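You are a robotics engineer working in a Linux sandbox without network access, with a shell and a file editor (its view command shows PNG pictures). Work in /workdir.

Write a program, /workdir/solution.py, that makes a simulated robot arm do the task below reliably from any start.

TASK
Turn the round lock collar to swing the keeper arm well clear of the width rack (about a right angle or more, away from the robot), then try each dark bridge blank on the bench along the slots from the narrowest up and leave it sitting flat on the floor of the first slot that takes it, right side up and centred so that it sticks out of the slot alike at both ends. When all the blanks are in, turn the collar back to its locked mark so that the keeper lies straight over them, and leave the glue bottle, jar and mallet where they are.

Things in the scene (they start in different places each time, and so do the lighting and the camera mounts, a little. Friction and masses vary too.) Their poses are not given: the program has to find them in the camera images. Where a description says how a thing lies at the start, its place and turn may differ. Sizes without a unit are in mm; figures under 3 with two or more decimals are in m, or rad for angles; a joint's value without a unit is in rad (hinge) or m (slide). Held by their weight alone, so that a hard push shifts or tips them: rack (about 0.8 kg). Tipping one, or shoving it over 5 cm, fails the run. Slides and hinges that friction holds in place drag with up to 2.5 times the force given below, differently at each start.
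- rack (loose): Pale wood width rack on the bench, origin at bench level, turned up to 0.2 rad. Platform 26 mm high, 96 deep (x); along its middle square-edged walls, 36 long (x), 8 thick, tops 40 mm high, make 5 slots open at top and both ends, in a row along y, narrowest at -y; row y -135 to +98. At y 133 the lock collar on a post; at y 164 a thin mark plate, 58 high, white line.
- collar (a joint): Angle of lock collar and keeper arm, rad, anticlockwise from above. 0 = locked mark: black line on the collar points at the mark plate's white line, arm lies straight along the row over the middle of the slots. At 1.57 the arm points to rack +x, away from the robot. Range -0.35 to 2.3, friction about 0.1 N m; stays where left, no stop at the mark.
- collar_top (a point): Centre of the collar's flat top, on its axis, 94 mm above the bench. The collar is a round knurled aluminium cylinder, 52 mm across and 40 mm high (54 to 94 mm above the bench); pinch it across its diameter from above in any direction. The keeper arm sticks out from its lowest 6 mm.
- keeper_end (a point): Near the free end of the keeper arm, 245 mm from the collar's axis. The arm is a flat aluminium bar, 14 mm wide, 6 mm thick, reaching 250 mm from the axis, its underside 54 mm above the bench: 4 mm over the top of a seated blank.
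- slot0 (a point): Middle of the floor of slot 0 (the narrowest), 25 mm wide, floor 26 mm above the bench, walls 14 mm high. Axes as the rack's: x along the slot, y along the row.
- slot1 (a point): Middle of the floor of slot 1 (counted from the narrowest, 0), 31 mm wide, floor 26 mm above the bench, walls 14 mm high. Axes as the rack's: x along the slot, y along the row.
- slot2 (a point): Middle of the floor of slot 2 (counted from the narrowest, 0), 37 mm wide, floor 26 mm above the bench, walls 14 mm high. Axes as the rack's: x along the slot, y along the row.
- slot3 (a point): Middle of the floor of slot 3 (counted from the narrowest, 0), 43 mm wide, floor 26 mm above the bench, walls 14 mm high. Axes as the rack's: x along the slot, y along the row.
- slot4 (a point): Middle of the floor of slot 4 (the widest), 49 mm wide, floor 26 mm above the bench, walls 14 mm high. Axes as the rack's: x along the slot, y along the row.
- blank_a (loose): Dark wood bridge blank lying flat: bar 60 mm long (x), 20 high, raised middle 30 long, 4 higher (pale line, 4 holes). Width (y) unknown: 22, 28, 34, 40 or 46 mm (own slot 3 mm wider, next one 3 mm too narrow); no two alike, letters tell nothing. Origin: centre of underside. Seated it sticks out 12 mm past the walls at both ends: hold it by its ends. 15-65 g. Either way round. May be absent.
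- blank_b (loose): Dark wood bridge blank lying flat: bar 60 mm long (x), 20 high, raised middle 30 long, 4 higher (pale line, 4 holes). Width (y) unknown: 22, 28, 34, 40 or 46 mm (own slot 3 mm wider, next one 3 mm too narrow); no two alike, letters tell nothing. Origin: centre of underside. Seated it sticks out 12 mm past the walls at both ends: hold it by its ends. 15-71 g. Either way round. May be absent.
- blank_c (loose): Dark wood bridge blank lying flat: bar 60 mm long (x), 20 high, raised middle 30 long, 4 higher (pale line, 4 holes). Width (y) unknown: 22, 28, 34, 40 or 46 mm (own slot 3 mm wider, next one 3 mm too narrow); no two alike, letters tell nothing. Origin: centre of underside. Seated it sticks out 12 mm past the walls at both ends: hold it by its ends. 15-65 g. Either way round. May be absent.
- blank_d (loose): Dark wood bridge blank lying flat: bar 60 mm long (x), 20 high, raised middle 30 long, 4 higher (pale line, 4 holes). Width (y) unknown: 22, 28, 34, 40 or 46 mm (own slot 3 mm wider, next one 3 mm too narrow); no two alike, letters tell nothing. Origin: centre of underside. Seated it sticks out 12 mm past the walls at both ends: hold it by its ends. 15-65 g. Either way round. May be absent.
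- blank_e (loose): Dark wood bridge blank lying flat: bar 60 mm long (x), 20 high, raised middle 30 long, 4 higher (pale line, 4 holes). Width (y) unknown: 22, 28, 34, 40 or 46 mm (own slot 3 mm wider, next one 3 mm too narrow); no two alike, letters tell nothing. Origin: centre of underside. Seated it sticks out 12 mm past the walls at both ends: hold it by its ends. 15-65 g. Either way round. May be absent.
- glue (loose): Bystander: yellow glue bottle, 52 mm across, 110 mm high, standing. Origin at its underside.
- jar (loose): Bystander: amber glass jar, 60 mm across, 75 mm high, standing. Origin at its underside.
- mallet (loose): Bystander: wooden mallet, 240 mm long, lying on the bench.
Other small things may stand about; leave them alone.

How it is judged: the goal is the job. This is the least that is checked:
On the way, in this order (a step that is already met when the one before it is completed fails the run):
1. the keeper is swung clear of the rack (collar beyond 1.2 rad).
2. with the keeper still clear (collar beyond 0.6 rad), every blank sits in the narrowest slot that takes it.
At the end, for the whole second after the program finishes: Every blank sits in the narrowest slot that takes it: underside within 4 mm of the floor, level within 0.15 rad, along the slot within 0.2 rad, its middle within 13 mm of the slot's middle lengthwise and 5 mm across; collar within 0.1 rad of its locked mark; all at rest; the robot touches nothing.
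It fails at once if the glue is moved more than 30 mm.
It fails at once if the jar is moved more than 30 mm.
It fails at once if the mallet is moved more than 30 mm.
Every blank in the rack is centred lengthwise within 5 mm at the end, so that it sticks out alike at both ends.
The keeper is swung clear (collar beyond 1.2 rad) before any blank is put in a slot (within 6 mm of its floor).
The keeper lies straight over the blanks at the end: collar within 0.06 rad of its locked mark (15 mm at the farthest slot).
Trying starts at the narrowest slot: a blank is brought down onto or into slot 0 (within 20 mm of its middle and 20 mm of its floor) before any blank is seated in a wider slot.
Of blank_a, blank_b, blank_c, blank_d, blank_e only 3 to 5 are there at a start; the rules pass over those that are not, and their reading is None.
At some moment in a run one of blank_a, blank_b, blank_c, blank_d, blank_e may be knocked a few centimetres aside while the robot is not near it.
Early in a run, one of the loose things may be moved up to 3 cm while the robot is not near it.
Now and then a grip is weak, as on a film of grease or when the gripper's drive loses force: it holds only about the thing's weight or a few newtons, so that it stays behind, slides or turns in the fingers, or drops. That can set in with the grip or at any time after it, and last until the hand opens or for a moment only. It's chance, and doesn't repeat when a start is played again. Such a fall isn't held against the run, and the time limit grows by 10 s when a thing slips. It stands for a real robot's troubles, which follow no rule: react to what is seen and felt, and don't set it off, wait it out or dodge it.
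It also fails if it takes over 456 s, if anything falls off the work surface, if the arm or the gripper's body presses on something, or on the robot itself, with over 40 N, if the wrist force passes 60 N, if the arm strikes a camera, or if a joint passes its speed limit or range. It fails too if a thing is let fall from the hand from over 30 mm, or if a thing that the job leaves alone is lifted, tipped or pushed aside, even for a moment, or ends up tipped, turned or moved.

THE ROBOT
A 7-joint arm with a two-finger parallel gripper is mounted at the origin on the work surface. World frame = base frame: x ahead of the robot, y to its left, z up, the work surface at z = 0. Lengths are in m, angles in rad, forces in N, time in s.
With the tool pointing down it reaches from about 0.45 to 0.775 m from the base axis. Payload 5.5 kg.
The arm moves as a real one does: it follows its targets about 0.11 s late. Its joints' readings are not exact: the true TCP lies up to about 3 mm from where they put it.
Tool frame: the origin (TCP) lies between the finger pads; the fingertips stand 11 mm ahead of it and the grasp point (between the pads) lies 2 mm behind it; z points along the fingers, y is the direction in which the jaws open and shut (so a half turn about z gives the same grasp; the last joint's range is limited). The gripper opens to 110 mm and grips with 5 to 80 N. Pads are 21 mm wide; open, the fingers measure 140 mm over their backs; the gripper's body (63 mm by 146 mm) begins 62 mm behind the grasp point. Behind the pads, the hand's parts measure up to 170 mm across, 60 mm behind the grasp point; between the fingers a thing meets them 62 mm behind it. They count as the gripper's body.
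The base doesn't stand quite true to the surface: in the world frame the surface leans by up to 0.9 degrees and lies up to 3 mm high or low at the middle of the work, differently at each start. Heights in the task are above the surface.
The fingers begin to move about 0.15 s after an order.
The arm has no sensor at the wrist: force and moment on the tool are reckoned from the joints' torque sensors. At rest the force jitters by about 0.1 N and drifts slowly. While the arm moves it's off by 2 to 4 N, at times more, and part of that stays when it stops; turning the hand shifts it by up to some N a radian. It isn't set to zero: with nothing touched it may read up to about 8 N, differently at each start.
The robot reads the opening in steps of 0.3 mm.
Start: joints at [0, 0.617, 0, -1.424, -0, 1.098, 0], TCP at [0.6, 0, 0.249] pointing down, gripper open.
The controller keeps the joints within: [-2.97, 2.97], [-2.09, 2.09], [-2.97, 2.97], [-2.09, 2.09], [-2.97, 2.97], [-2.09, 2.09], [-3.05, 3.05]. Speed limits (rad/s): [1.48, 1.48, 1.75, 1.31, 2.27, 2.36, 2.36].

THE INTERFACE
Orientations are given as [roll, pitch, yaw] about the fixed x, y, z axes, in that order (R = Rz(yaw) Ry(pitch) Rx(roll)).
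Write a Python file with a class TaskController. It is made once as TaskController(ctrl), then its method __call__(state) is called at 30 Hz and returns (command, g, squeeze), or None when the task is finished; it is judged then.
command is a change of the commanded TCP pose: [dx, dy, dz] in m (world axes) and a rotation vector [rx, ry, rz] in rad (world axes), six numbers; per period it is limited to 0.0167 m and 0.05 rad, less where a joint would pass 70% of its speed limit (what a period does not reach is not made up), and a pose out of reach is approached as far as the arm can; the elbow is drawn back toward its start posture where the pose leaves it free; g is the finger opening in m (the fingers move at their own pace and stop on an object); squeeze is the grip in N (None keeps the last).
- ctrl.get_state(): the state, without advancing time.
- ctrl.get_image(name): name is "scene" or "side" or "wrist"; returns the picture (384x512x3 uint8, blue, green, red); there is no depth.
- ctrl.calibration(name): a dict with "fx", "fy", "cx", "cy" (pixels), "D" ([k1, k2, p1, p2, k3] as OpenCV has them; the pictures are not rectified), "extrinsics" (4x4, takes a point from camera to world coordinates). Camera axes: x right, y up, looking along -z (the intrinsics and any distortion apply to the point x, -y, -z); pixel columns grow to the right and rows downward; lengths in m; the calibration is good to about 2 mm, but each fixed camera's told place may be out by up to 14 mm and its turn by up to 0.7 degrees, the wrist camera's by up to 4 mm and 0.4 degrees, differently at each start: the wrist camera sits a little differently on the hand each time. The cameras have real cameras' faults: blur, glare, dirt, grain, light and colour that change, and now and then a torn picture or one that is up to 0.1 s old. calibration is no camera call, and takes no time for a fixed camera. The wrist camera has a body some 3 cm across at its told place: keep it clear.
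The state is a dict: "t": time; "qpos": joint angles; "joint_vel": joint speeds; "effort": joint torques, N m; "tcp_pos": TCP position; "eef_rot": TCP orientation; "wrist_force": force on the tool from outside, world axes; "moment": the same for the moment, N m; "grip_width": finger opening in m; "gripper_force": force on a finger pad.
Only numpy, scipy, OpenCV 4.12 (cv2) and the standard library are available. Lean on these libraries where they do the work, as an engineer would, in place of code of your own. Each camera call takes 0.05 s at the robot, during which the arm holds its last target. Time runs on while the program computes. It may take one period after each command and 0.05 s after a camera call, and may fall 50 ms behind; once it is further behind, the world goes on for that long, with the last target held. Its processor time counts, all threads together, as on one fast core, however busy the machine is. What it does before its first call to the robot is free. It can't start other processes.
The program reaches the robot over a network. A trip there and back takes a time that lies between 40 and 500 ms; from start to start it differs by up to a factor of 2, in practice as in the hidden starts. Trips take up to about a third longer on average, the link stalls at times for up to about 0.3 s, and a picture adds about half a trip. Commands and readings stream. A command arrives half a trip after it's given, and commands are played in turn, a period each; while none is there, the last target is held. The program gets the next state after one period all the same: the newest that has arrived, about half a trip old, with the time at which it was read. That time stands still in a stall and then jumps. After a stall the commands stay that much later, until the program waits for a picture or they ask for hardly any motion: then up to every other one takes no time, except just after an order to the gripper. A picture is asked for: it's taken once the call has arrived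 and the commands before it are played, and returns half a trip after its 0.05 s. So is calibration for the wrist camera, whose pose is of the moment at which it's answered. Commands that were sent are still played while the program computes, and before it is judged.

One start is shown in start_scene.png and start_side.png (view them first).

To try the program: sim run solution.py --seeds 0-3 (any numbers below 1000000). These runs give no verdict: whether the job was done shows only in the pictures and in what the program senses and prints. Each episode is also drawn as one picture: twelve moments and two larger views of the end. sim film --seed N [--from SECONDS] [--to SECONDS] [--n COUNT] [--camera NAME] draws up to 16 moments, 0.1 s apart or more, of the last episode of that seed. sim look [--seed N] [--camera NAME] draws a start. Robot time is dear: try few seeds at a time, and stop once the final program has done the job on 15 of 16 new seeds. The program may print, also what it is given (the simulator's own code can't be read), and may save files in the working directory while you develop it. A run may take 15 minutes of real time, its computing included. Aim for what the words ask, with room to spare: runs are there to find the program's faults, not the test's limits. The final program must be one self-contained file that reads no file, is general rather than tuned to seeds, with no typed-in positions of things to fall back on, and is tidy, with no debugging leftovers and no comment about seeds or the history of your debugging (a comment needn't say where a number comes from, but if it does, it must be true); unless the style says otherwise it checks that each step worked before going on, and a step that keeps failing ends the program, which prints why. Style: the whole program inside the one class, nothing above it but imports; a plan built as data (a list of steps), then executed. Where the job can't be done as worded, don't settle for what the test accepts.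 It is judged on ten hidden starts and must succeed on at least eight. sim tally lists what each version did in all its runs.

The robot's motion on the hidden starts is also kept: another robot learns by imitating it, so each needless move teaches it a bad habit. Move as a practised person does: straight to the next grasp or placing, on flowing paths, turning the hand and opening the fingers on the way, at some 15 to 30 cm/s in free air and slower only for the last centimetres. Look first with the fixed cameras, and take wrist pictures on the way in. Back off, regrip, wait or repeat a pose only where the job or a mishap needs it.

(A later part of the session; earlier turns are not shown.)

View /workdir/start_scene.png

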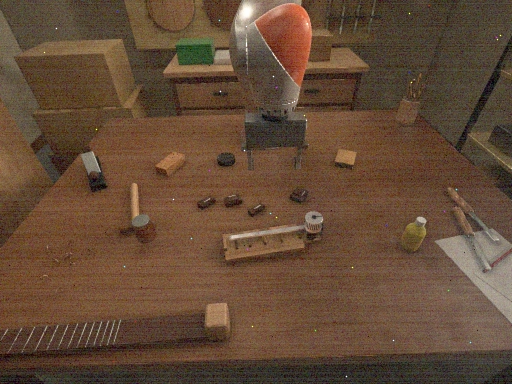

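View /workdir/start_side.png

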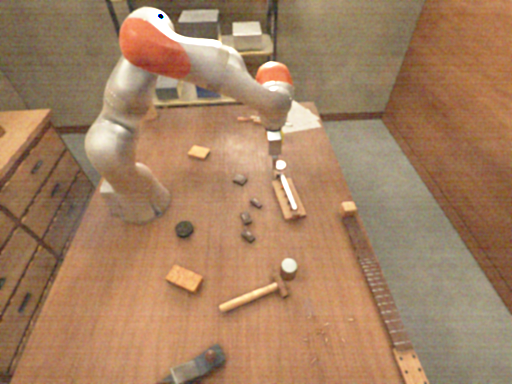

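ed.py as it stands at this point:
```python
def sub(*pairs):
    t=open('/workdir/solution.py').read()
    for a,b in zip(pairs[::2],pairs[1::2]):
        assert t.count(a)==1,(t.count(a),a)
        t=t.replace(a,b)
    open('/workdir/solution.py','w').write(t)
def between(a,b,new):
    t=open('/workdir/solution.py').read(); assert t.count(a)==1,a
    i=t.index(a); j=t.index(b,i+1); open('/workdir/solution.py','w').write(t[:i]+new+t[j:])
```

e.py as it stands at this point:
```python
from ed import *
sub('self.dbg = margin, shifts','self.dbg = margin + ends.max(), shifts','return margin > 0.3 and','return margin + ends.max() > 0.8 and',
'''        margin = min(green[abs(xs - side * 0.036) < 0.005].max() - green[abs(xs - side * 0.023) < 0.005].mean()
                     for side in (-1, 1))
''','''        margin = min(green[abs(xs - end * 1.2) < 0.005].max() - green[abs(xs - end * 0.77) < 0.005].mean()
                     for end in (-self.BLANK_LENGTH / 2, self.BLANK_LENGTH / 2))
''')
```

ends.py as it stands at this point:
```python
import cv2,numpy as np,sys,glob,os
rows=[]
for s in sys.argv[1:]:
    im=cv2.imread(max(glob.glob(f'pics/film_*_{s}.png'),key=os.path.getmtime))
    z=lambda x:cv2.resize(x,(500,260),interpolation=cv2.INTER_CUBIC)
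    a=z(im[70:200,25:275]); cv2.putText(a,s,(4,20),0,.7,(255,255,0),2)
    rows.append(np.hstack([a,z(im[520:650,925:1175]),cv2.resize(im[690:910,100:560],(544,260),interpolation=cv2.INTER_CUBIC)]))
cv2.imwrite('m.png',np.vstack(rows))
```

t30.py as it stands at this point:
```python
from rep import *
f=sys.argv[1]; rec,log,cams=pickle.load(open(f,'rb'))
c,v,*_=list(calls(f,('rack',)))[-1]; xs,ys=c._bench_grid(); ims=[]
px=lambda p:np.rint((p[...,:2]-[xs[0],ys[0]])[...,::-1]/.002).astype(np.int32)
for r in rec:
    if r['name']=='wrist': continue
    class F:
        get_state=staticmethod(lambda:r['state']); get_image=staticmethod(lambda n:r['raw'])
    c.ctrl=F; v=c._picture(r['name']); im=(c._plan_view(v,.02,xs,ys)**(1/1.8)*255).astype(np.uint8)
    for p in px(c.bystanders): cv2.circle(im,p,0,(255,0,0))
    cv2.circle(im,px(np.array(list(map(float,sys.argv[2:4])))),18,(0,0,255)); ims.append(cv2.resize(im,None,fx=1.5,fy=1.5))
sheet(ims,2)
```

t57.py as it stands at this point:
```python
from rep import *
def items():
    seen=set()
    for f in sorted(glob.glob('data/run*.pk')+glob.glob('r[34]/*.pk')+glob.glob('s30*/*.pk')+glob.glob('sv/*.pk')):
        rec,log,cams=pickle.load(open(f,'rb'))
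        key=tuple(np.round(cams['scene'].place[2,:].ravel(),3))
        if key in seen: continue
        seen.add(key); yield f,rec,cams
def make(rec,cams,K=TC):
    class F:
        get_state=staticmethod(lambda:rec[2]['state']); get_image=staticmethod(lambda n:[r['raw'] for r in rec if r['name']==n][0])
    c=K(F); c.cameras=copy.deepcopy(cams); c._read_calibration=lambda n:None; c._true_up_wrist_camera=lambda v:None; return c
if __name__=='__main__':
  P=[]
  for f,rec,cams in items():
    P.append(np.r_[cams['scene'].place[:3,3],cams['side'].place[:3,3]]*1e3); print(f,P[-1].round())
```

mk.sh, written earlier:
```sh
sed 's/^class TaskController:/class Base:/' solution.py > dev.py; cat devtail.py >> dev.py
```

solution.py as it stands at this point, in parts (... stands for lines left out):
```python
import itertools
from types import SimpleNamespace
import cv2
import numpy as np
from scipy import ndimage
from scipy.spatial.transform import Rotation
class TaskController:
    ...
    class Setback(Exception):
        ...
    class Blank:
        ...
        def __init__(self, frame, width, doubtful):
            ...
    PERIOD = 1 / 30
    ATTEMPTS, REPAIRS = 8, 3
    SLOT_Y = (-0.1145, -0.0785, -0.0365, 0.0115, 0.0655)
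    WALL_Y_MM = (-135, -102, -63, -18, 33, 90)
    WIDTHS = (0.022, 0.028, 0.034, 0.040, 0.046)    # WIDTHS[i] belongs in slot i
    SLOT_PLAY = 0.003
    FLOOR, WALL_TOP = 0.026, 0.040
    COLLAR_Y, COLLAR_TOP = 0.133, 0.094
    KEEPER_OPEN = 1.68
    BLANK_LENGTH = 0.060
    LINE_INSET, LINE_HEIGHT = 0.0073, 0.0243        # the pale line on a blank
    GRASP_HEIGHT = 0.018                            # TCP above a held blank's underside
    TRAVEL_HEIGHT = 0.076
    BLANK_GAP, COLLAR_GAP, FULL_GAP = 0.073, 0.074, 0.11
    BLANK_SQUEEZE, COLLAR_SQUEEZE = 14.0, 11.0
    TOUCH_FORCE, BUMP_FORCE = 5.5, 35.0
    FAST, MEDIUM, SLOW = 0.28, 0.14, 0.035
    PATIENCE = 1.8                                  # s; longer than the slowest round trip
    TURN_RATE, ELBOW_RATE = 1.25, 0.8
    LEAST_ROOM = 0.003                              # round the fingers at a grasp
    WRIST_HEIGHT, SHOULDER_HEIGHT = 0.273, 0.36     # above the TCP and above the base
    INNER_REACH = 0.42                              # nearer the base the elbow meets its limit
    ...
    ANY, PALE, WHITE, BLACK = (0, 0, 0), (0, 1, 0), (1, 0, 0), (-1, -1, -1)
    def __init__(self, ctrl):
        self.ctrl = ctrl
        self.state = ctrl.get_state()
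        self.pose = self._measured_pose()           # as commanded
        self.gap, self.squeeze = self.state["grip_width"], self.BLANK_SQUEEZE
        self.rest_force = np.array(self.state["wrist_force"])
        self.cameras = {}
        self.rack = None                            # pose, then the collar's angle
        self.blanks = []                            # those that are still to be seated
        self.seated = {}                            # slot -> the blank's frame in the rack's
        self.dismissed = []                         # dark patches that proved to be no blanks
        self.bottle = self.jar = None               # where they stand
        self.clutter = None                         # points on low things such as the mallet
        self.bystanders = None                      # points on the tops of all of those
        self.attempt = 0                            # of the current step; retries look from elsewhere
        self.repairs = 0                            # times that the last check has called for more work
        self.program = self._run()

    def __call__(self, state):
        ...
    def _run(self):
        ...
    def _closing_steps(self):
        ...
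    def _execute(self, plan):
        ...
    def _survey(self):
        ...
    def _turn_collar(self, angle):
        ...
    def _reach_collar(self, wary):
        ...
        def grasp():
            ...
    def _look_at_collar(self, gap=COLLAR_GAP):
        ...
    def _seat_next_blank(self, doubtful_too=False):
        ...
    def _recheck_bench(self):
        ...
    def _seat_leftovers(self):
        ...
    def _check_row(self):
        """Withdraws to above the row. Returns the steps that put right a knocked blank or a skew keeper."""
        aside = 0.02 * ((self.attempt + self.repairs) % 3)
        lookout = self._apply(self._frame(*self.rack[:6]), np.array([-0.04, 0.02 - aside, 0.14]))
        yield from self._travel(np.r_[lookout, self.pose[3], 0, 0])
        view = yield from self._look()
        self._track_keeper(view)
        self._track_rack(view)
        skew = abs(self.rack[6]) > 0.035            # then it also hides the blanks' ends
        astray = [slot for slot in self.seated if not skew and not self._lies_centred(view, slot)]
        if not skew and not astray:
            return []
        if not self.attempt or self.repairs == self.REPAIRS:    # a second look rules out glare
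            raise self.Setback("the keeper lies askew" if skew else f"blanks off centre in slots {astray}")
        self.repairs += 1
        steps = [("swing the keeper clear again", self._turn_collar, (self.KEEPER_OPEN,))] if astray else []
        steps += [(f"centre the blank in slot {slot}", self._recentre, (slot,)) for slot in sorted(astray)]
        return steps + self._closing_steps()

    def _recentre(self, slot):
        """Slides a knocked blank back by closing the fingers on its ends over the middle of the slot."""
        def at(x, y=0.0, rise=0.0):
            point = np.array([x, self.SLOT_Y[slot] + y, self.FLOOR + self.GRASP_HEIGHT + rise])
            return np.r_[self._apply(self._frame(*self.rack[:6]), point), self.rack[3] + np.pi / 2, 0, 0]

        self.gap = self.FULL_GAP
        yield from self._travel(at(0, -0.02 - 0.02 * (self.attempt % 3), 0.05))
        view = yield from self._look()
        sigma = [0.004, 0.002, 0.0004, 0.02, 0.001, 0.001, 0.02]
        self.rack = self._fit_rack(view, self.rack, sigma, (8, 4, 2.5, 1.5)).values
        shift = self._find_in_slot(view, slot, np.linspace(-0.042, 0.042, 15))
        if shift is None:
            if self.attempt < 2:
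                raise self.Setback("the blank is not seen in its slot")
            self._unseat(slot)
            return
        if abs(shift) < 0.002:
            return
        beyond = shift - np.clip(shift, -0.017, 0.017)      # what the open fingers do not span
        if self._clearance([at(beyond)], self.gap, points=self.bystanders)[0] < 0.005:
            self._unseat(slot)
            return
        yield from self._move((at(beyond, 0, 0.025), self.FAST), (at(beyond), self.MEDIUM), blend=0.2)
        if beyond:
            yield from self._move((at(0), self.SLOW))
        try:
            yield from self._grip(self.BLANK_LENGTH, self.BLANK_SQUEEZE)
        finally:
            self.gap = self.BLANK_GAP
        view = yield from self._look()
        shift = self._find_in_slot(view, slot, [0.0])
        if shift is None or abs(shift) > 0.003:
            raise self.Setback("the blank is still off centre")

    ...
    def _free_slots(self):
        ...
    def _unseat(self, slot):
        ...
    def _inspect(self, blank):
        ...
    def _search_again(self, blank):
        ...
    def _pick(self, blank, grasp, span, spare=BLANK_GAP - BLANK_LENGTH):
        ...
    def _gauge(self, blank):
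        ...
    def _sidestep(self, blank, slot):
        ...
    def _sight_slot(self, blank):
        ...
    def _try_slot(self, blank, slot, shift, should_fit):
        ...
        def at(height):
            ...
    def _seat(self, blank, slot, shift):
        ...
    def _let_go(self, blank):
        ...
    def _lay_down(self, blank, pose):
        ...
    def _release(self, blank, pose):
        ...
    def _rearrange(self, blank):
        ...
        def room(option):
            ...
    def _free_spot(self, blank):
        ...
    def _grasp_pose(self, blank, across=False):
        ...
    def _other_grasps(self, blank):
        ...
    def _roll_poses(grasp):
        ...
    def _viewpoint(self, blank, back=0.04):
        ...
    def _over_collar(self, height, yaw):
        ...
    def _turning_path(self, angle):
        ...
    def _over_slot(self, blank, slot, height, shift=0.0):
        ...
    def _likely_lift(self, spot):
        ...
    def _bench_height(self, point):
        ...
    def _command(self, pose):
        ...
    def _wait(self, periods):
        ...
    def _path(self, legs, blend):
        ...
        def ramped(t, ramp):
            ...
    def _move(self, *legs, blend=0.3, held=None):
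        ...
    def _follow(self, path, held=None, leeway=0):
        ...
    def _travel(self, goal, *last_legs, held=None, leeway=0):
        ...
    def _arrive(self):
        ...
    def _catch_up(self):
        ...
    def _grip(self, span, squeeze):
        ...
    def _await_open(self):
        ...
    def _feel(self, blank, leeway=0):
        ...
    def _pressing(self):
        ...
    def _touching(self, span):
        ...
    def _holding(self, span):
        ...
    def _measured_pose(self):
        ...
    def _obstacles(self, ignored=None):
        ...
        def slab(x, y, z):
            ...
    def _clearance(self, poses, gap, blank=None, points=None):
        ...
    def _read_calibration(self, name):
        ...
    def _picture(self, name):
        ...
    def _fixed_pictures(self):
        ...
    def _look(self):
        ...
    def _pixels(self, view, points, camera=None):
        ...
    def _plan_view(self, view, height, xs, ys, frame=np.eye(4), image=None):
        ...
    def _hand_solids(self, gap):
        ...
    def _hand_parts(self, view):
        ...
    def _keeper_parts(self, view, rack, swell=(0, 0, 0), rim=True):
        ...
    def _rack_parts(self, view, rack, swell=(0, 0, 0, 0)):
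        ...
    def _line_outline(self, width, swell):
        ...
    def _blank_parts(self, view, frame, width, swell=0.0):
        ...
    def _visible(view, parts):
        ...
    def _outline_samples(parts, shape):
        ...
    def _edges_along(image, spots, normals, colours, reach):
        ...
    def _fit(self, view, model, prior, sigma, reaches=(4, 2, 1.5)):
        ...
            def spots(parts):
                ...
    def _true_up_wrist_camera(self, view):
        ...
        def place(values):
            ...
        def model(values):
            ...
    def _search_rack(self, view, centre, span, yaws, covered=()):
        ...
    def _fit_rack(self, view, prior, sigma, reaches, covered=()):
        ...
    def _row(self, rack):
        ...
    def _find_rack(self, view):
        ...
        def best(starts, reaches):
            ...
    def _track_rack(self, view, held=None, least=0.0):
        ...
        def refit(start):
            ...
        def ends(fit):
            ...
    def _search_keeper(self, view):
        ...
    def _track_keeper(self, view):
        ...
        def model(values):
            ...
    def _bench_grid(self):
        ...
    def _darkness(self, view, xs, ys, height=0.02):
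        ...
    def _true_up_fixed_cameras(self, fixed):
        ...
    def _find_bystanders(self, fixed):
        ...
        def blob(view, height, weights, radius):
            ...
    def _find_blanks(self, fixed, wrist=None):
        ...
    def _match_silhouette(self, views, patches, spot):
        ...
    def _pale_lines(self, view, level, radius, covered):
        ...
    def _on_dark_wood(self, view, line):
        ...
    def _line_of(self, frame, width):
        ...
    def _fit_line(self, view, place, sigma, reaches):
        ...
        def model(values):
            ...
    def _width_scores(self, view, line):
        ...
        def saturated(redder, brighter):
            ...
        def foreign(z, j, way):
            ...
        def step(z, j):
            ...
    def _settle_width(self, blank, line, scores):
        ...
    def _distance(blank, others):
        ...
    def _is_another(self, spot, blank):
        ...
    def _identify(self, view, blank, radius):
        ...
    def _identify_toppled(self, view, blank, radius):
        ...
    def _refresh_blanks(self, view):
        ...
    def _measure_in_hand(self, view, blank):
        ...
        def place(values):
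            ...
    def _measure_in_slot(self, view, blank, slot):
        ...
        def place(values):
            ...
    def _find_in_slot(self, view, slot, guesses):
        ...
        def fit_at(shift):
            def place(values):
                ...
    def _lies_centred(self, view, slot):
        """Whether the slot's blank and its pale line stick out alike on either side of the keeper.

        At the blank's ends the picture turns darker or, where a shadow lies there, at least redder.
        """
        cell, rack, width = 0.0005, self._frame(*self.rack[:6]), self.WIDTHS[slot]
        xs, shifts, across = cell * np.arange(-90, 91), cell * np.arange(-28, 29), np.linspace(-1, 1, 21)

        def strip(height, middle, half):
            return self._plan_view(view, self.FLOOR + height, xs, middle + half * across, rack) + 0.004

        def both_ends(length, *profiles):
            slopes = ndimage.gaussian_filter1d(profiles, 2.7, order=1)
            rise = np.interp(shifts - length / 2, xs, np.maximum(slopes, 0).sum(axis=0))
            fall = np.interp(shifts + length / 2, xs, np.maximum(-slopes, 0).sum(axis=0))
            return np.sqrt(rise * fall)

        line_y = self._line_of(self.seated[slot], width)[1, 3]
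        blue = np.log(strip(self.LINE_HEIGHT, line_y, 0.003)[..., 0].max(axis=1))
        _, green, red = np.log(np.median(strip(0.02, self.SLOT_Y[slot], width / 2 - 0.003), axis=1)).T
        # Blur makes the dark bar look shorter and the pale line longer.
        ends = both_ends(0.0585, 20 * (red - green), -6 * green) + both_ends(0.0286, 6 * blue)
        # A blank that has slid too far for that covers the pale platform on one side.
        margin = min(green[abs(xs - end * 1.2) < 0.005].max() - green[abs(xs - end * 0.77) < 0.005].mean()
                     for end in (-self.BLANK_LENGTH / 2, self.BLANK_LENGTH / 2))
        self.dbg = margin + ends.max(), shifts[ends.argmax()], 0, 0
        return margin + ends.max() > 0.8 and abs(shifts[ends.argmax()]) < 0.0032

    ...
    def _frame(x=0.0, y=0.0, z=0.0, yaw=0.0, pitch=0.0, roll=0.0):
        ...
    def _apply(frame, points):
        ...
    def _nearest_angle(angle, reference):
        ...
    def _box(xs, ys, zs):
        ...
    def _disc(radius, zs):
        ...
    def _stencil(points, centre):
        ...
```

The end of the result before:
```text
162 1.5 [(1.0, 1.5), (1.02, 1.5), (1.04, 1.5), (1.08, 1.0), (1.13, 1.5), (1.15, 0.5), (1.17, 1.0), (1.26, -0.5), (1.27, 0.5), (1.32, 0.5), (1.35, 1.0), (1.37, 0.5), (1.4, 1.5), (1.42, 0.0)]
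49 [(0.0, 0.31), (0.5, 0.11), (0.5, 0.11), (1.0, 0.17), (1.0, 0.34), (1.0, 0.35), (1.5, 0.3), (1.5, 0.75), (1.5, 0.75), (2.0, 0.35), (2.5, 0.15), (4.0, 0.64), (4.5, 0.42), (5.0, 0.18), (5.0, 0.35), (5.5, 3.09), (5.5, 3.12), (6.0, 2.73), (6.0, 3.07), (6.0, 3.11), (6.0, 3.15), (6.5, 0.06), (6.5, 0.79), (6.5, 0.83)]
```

```bash
cd /workdir && cat > e.py <<'E'
from ed import *
sub('''        self.dbg = margin + ends.max(), shifts[ends.argmax()], 0, 0
''','','ends.max() > 0.8 and','ends.max() > 0.6 and',
'''        aside = 0.02 * ((self.attempt + self.repairs) % 3)
        lookout = self._apply(self._frame(*self.rack[:6]), np.array([-0.04, 0.02 - aside, 0.14]))
''','''        x, y = ((-0.04, 0.02), (-0.07, 0.035), (-0.05, 0.0))[self.attempt % 3]
        lookout = self._apply(self._frame(*self.rack[:6]), np.array([x, y, 0.14]))
''',
'''        astray = [slot for slot in self.seated if not skew and not self._lies_centred(view, slot)]
''','''        astray = [slot for slot in self.seated
                  if not (skew or slot in self.cleared or self._lies_centred(view, slot))]
''',
'''        if abs(shift) < 0.002:
            return
''','''        if abs(shift) < 0.002:
            self.cleared.add(slot)
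            return
''',
'''        self.dismissed = []                         # dark''','''        self.cleared = set()                        # slots that looked wrong only from afar
        self.dismissed = []                         # dark''')
E
python3 e.py; python3 -m pyflakes solution.py; awk 'length>110{print FILENAME": "FNR}' solution.py; grep -n "dbg\|seed" solution.py; md5sum solution.py; sed -n '/def _check_row/,/handling blanks/p' solution.py; sim run solution.py --seeds 1200-1203 | grep -v drawn; python3 ends.py 1200 1201 1202 1203
```

View /workdir/m.png

```text
79b8ef577dbbca0b3d71feaf63ef1cf2  solution.py
    def _check_row(self):
        """Withdraws to above the row. Returns the steps that put right a knocked blank or a skew keeper."""
        x, y = ((-0.04, 0.02), (-0.07, 0.035), (-0.05, 0.0))[self.attempt % 3]
        lookout = self._apply(self._frame(*self.rack[:6]), np.array([x, y, 0.14]))
        yield from self._travel(np.r_[lookout, self.pose[3], 0, 0])
        view = yield from self._look()
        self._track_keeper(view)
        self._track_rack(view)
        skew = abs(self.rack[6]) > 0.035            # then it also hides the blanks' ends
        astray = [slot for slot in self.seated
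                  if not (skew or slot in self.cleared or self._lies_centred(view, slot))]
        if not skew and not astray:
            return []
        if not self.attempt or self.repairs == self.REPAIRS:    # a second look rules out glare
            raise self.Setback("the keeper lies askew" if skew else f"blanks off centre in slots {astray}")
        self.repairs += 1
        steps = [("swing the keeper clear again", self._turn_collar, (self.KEEPER_OPEN,))] if astray else []
        steps += [(f"centre the blank in slot {slot}", self._recentre, (slot,)) for slot in sorted(astray)]
        return steps + self._closing_steps()

    def _recentre(self, slot):
        """Slides a knocked blank back by closing the fingers on its ends over the middle of the slot."""
        def at(x, y=0.0, rise=0.0):
            point = np.array([x, self.SLOT_Y[slot] + y, self.FLOOR + self.GRASP_HEIGHT + rise])
            return np.r_[self._apply(self._frame(*self.rack[:6]), point), self.rack[3] + np.pi / 2, 0, 0]

        self.gap = self.FULL_GAP
        yield from self._travel(at(0, -0.02 - 0.02 * (self.attempt % 3), 0.05))
        view = yield from self._look()
        sigma = [0.004, 0.002, 0.0004, 0.02, 0.001, 0.001, 0.02]
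        self.rack = self._fit_rack(view, self.rack, sigma, (8, 4, 2.5, 1.5)).values
        shift = self._find_in_slot(view, slot, np.linspace(-0.042, 0.042, 15))
        if shift is None:
            if self.attempt < 2:
                raise self.Setback("the blank is not seen in its slot")
            self._unseat(slot)
            return
        if abs(shift) < 0.002:
            self.cleared.add(slot)
            return
        beyond = shift - np.clip(shift, -0.017, 0.017)      # what the open fingers do not span
        if self._clearance([at(beyond)], self.gap, points=self.bystanders)[0] < 0.005:
            self._unseat(slot)
            return
        yield from self._move((at(beyond, 0, 0.025), self.FAST), (at(beyond), self.MEDIUM), blend=0.2)
        if beyond:
            yield from self._move((at(0), self.SLOW))
        try:
            yield from self._grip(self.BLANK_LENGTH, self.BLANK_SQUEEZE)
        finally:
            self.gap = self.BLANK_GAP
        view = yield from self._look()
        shift = self._find_in_slot(view, slot, [0.0])
        if shift is None or abs(shift) > 0.003:
            raise self.Setback("the blank is still off centre")

    # ------------------------------------------------------------------ handling blanks
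seed 1200: ran (61.74 s, 2.05 s of it while the program computed)
  peaks (forces smoothed over 0.04 s; joint_speed as a share of its limit): {'wrist_N': 23.61, 'joint_speed': 0.55}
  printed:
    25.1 s, seat blank 2: the grip has gone weak
    done: slots [0, 3, 4] filled, collar at -0.008 rad
seed 1201: stopped at 40.88 s: the force at the wrist passed 60 N (40.88 s, 2.22 s of it while the program computed)
  peaks (forces smoothed over 0.04 s; joint_speed as a share of its limit): {'wrist_N': 71.09, 'joint_speed': 0.53}
  printed:
    35.8 s, seat blank 3: the blank is not where it was seen
seed 1202: ran (66.63 s, 1.88 s of it while the program computed)
  peaks (forces smoothed over 0.04 s; joint_speed as a share of its limit): {'wrist_N': 26.89, 'joint_speed': 0.56}
  printed:
    done: slots [0, 1, 2, 3, 4] filled, collar at -0.010 rad
seed 1203: ran (64.41 s, 2.37 s of it while the program computed)
  peaks (forces smoothed over 0.04 s; joint_speed as a share of its limit): {'wrist_N': 22.34, 'joint_speed': 0.56}
  printed:
    46.5 s, seat blank 4: the grip has gone weak
    done: slots [0, 1, 2, 3] filled, collar at -0.011 rad
4 run
```

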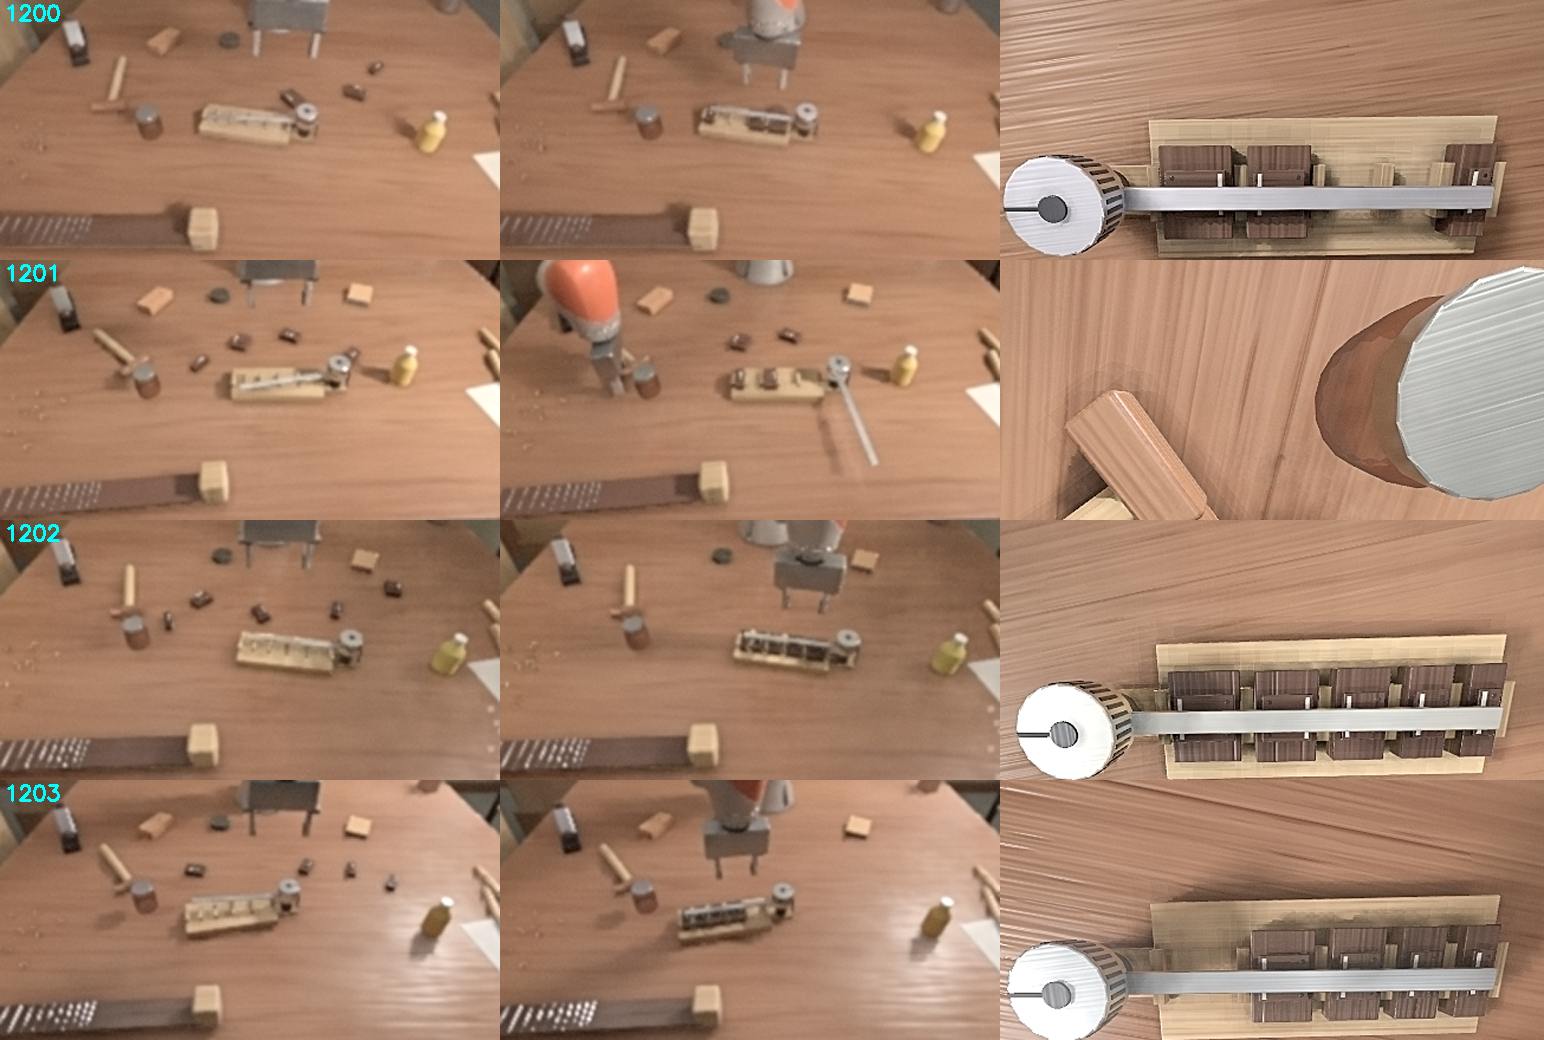

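```bash
cd /workdir && mv data/run_*.pk r4/; sh mk.sh; cat dev.py > off.py; cat >> off.py <<'E'
Dev=TaskController
class TaskController(Dev):
    def _rearrange(s,b):
        s.program=iter([]); yield s._command(s.pose)
E
sim run off.py --seeds 1201 | grep "seed\|identify\|toppled\|s, "; python3 t30.py data/run_*.pk 0.58 -0.44; python3 t70.py 2>&1 | head -3; python3 - <<'E'
from t57 import *
import prev
exec(open('t70.py').read().split('strong=[]')[0])
f,rec,cams=next(items())
for K in (prev.TaskController,TC):
    c=make(rec,cams,K); list(c._survey()); print([(b.frame[:2,3].round(3).tolist(),bool(b.doubtful),b.scores is not None) for b in c.blanks])
for x in cands(c,c._fixed_pictures()+[c._picture('wrist')]): print(x)
E
sed -n '/def _inspect/,/def _pick/p' solution.py
```

View /workdir/m.png

```text
seed 1201: stopped at 50.79 s: the force at the wrist passed 60 N (50.79 s, 2.8 s of it while the program computed)
     13.0 identify True [ 0.5555 -0.2123  0.0032] 0.022 -> 0.022 0.0 (2.39, 0.83)
     21.2 identify True [ 0.5424  0.2211 -0.0018] 0.028 -> 0.034 0.0 (2.48, 0.51)
    30.3 s, seat blank 2: the blank looks too wide for slot 1 but is not felt to rest on it
     31.7 identify True [ 0.6215 -0.1847  0.0018] 0.034 -> 0.034 0.0 (2.09, 0.55)
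    42.6 s, seat blank 2: the blank looks narrow enough but catches on slot 2
     43.9 identify True [ 0.5227 -0.0129 -0.0019] 0.034 -> 0.034 0.0 (2.26, 0.94)
     43.9 identify True [ 0.4435  0.0603 -0.0016] 0.04 -> 0.04 0.0 (2.27, 0.35)
     43.9 identify False [ 0.4694 -0.0956  0.0045] 0.04 -> 0.04 0.0 (1.18, 0.07)
seed 1201 drawn, picture: /workdir/pics/film_185_1201.png
9222959.97.pk [ 0.56 -0.41] dark 0.17 like 0.60 [0.42, -0.02] clutter 66 -
9223216.26.pk [0.42 0.21] dark 0.31 like 0.81 [0.19, -0.08] clutter 1000 ok
9223231.95.pk [ 0.63 -0.43] dark 0.17 like 0.70 [-0.11, -0.09] clutter 344 -
[([0.432, 0.062], False, True), ([0.476, -0.366], False, False), ([0.449, -0.087], False, True), ([0.561, -0.13], False, True), ([0.492, 0.208], False, True)]
[([0.432, 0.062], False, True), ([0.476, -0.366], False, False), ([0.449, -0.087], False, True), ([0.561, -0.13], False, True), ([0.492, 0.208], False, True)]
(array([0.44, 0.04]), np.float32(0.500761), np.float64(0.8984967470169067), [0.32, 0.46], np.float64(0.47499473681294657))
(array([ 0.47, -0.11]), np.float32(0.46763256), np.float64(0.8898741900920868), [0.13, 0.4], np.float64(0.3228188346425905))
(array([ 0.49, -0.37]), np.float32(0.48433092), np.float64(0.9002934098243713), [0.25, 0.29], np.float64(0.05909314681077668))
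(array([0.51, 0.19]), np.float32(0.4209388), np.float64(0.9171753227710724), [0.39, 0.36], np.float64(0.6106422848116568))
(array([ 0.57, -0.15]), np.float32(0.42734218), np.float64(0.9276215732097626), [0.26, 0.26], np.float64(0.2752308122285732))
    def _inspect(self, blank):
        """Measures the blank on the way in. False if it proves to be no blank."""
        self.gap = self.BLANK_GAP
        for _ in range(3):
            radius = 0.13 if blank.lost else 0.065
            may_have_toppled = blank.lost or not blank.upright
            for attempt in range(2):                # the second past any glare or dirt on the lens
                yield from self._travel(self._viewpoint(blank, 0.04 + 0.03 * attempt))
                view = yield from self._look()
                if self._identify(view, blank, radius):
                    break
                if attempt and may_have_toppled and self._identify_toppled(view, blank, radius):
                    break
            else:
                return (yield from self._search_again(blank))
            blank.lost = False
            self._refresh_blanks(view)
            for other in self.blanks:               # a neighbour may have been knocked into the way
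                if other is not blank and not other.doubtful and self._distance(other, [blank]) < 0.14:
                    self._identify(view, other, 0.06)
            nearly_overhead = np.hypot(*(view.camera - blank.frame)[:2, 3]) < 0.062
            if nearly_overhead or np.hypot(*(self._viewpoint(blank) - self.pose)[:2]) < 0.02:
                break
        return True

    def _search_again(self, blank):
        """Looks with the fixed cameras for a blank that is not at its place. False if there never was one."""
        blank.misses += 1
        if blank.doubtful or blank.misses % 2 == 0:
            self.dismissed.append(blank.frame[:2, 3])
        if not blank.doubtful:
            yield from self._move((np.r_[self.pose[:2], 0.18, self.pose[3:]], self.FAST))
            view = yield from self._look()
            others = [other for other in self.blanks if other is not blank]
            found = [new for new in self._find_blanks(self._fixed_pictures(), view)
                     if self._distance(new, others) > 0.025]
            if found:
                blank.frame = min(found, key=lambda new: (new.doubtful, self._distance(new, [blank]))).frame
                blank.lift, blank.lost = 0.0, True
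            if found or blank.scores is not None:
                raise self.Setback("the blank is not where it was seen")
        self.blanks.remove(blank)
        return False

    def _pick(self, blank, grasp, span, spare=BLANK_GAP - BLANK_LENGTH):
Traceback (most recent call last):
  File "/workdir/t30.py", line 2, in <module>
    f=sys.argv[1]; rec,log,cams=pickle.load(open(f,'rb'))
                                            ~~~~^^^^^^^^
FileNotFoundError: [Errno 2] No such file or directory: 'data/run_*.pk'
```

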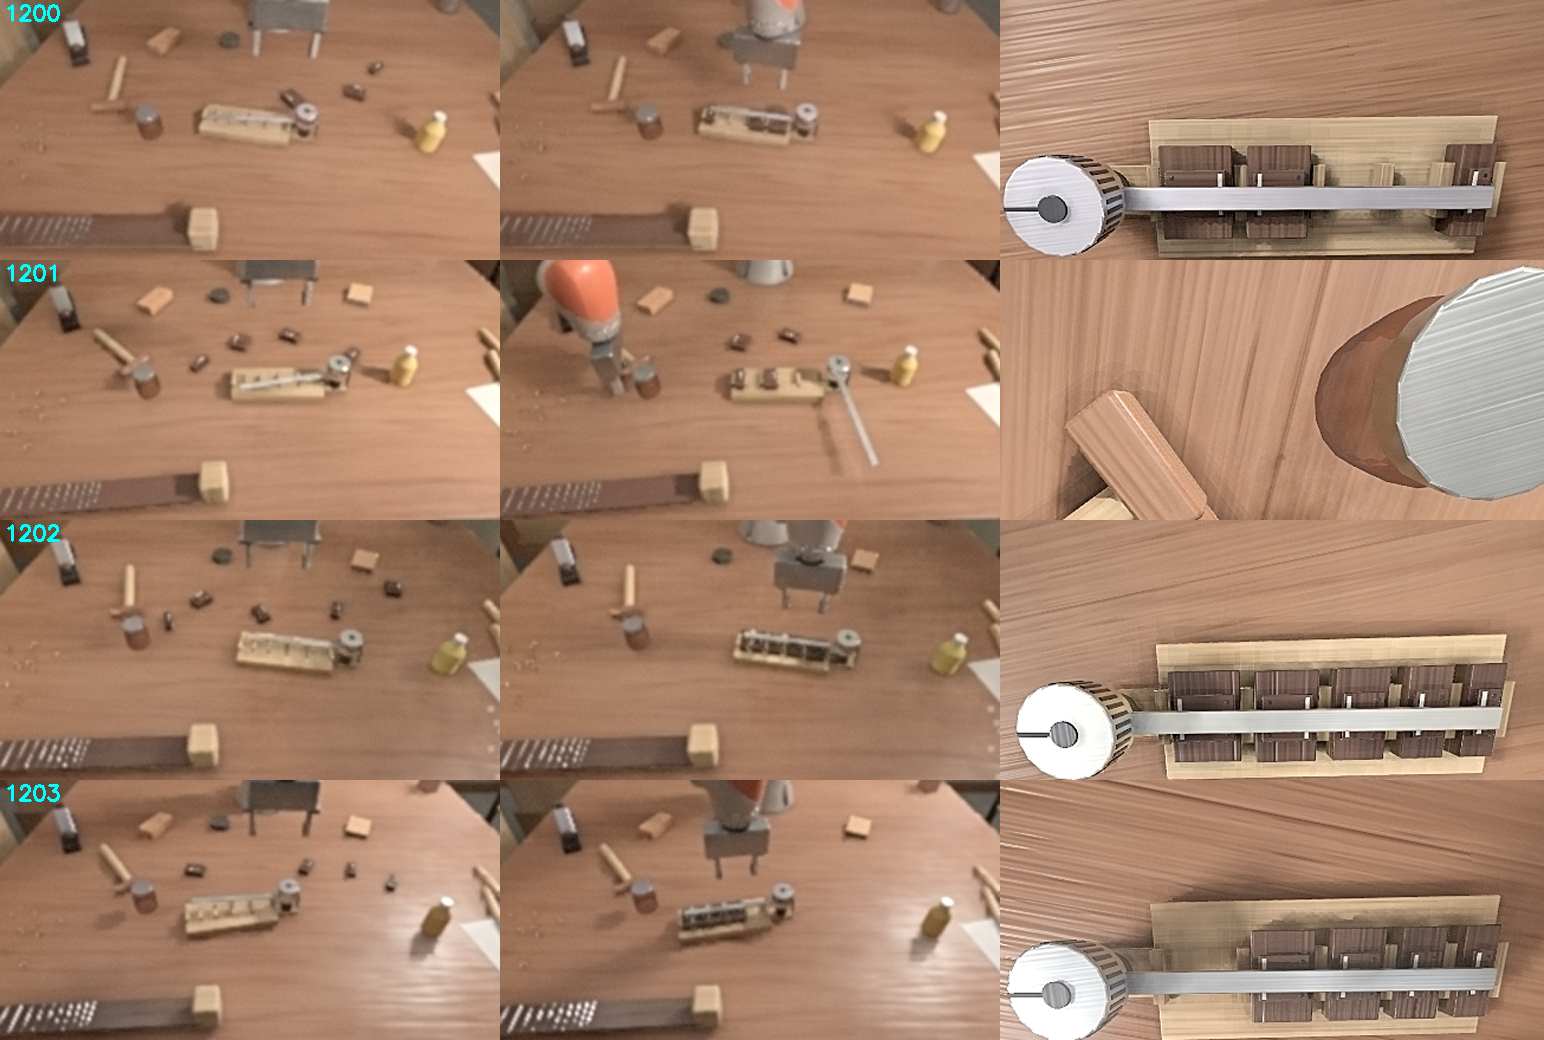

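```bash
cd /workdir && sim film --seed 1201 --from 25 --to 50.79 --n 16 --camera wrist; sim film --seed 1201 --from 48.5 --to 50.79 --n 16 --camera wrist; ls -t pics | head -3; sim tally | tail -12
```

```text
picture: /workdir/pics/part_31_1201.png
picture: /workdir/pics/part_32_1201.png
part_32_1201.png
part_31_1201.png
film_185_1201.png
version 42, off.py: 1 runs, on seeds 600; peak wrist force 27 N, highest fall 7 mm, largest shift of a thing to be left alone 0 mm
version 43, solution.py: 8 runs, on seeds 800-807; peak wrist force 61 N, highest fall 0 mm, largest shift of a thing to be left alone 0 mm
version 44, off.py: 1 runs, on seeds 805; peak wrist force 21 N, highest fall 0 mm, largest shift of a thing to be left alone 0 mm
version 45, dev.py: 2 runs, on seeds 805,900; peak wrist force 27 N, highest fall 3 mm, largest shift of a thing to be left alone 0 mm
version 46, solution.py: 4 runs, on seeds 900-903; peak wrist force 28 N, highest fall 1 mm, largest shift of a thing to be left alone 0 mm
version 47, solution.py: 9 runs, on seeds 900,1000-1007; peak wrist force 27 N, highest fall 1 mm, largest shift of a thing to be left alone 0 mm
version 48, dev.py: 1 runs, on seeds 1006; peak wrist force 25 N, highest fall 0 mm, largest shift of a thing to be left alone 0 mm
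version 49, solution.py: 1 runs, on seeds 1006; peak wrist force 20 N, highest fall 0 mm, largest shift of a thing to be left alone 0 mm
version 50, solution.py: 4 runs, on seeds 1100-1103; peak wrist force 27 N, highest fall 0 mm, largest shift of a thing to be left alone 0 mm
version 51, off.py: 1 runs, on seeds 1102; peak wrist force 26 N, highest fall 0 mm, largest shift of a thing to be left alone 0 mm
version 52, solution.py as it stands: 4 runs, on seeds 1200-1203; peak wrist force 71 N, highest fall 0 mm, largest shift of a thing to be left alone 0 mm
version 53, off.py: 1 runs, on seeds 1201; peak wrist force 61 N, highest fall 3 mm, largest shift of a thing to be left alone 0 mm
```

View /workdir/pics/part_31_1201.png

View /workdir/pics/part_32_1201.png

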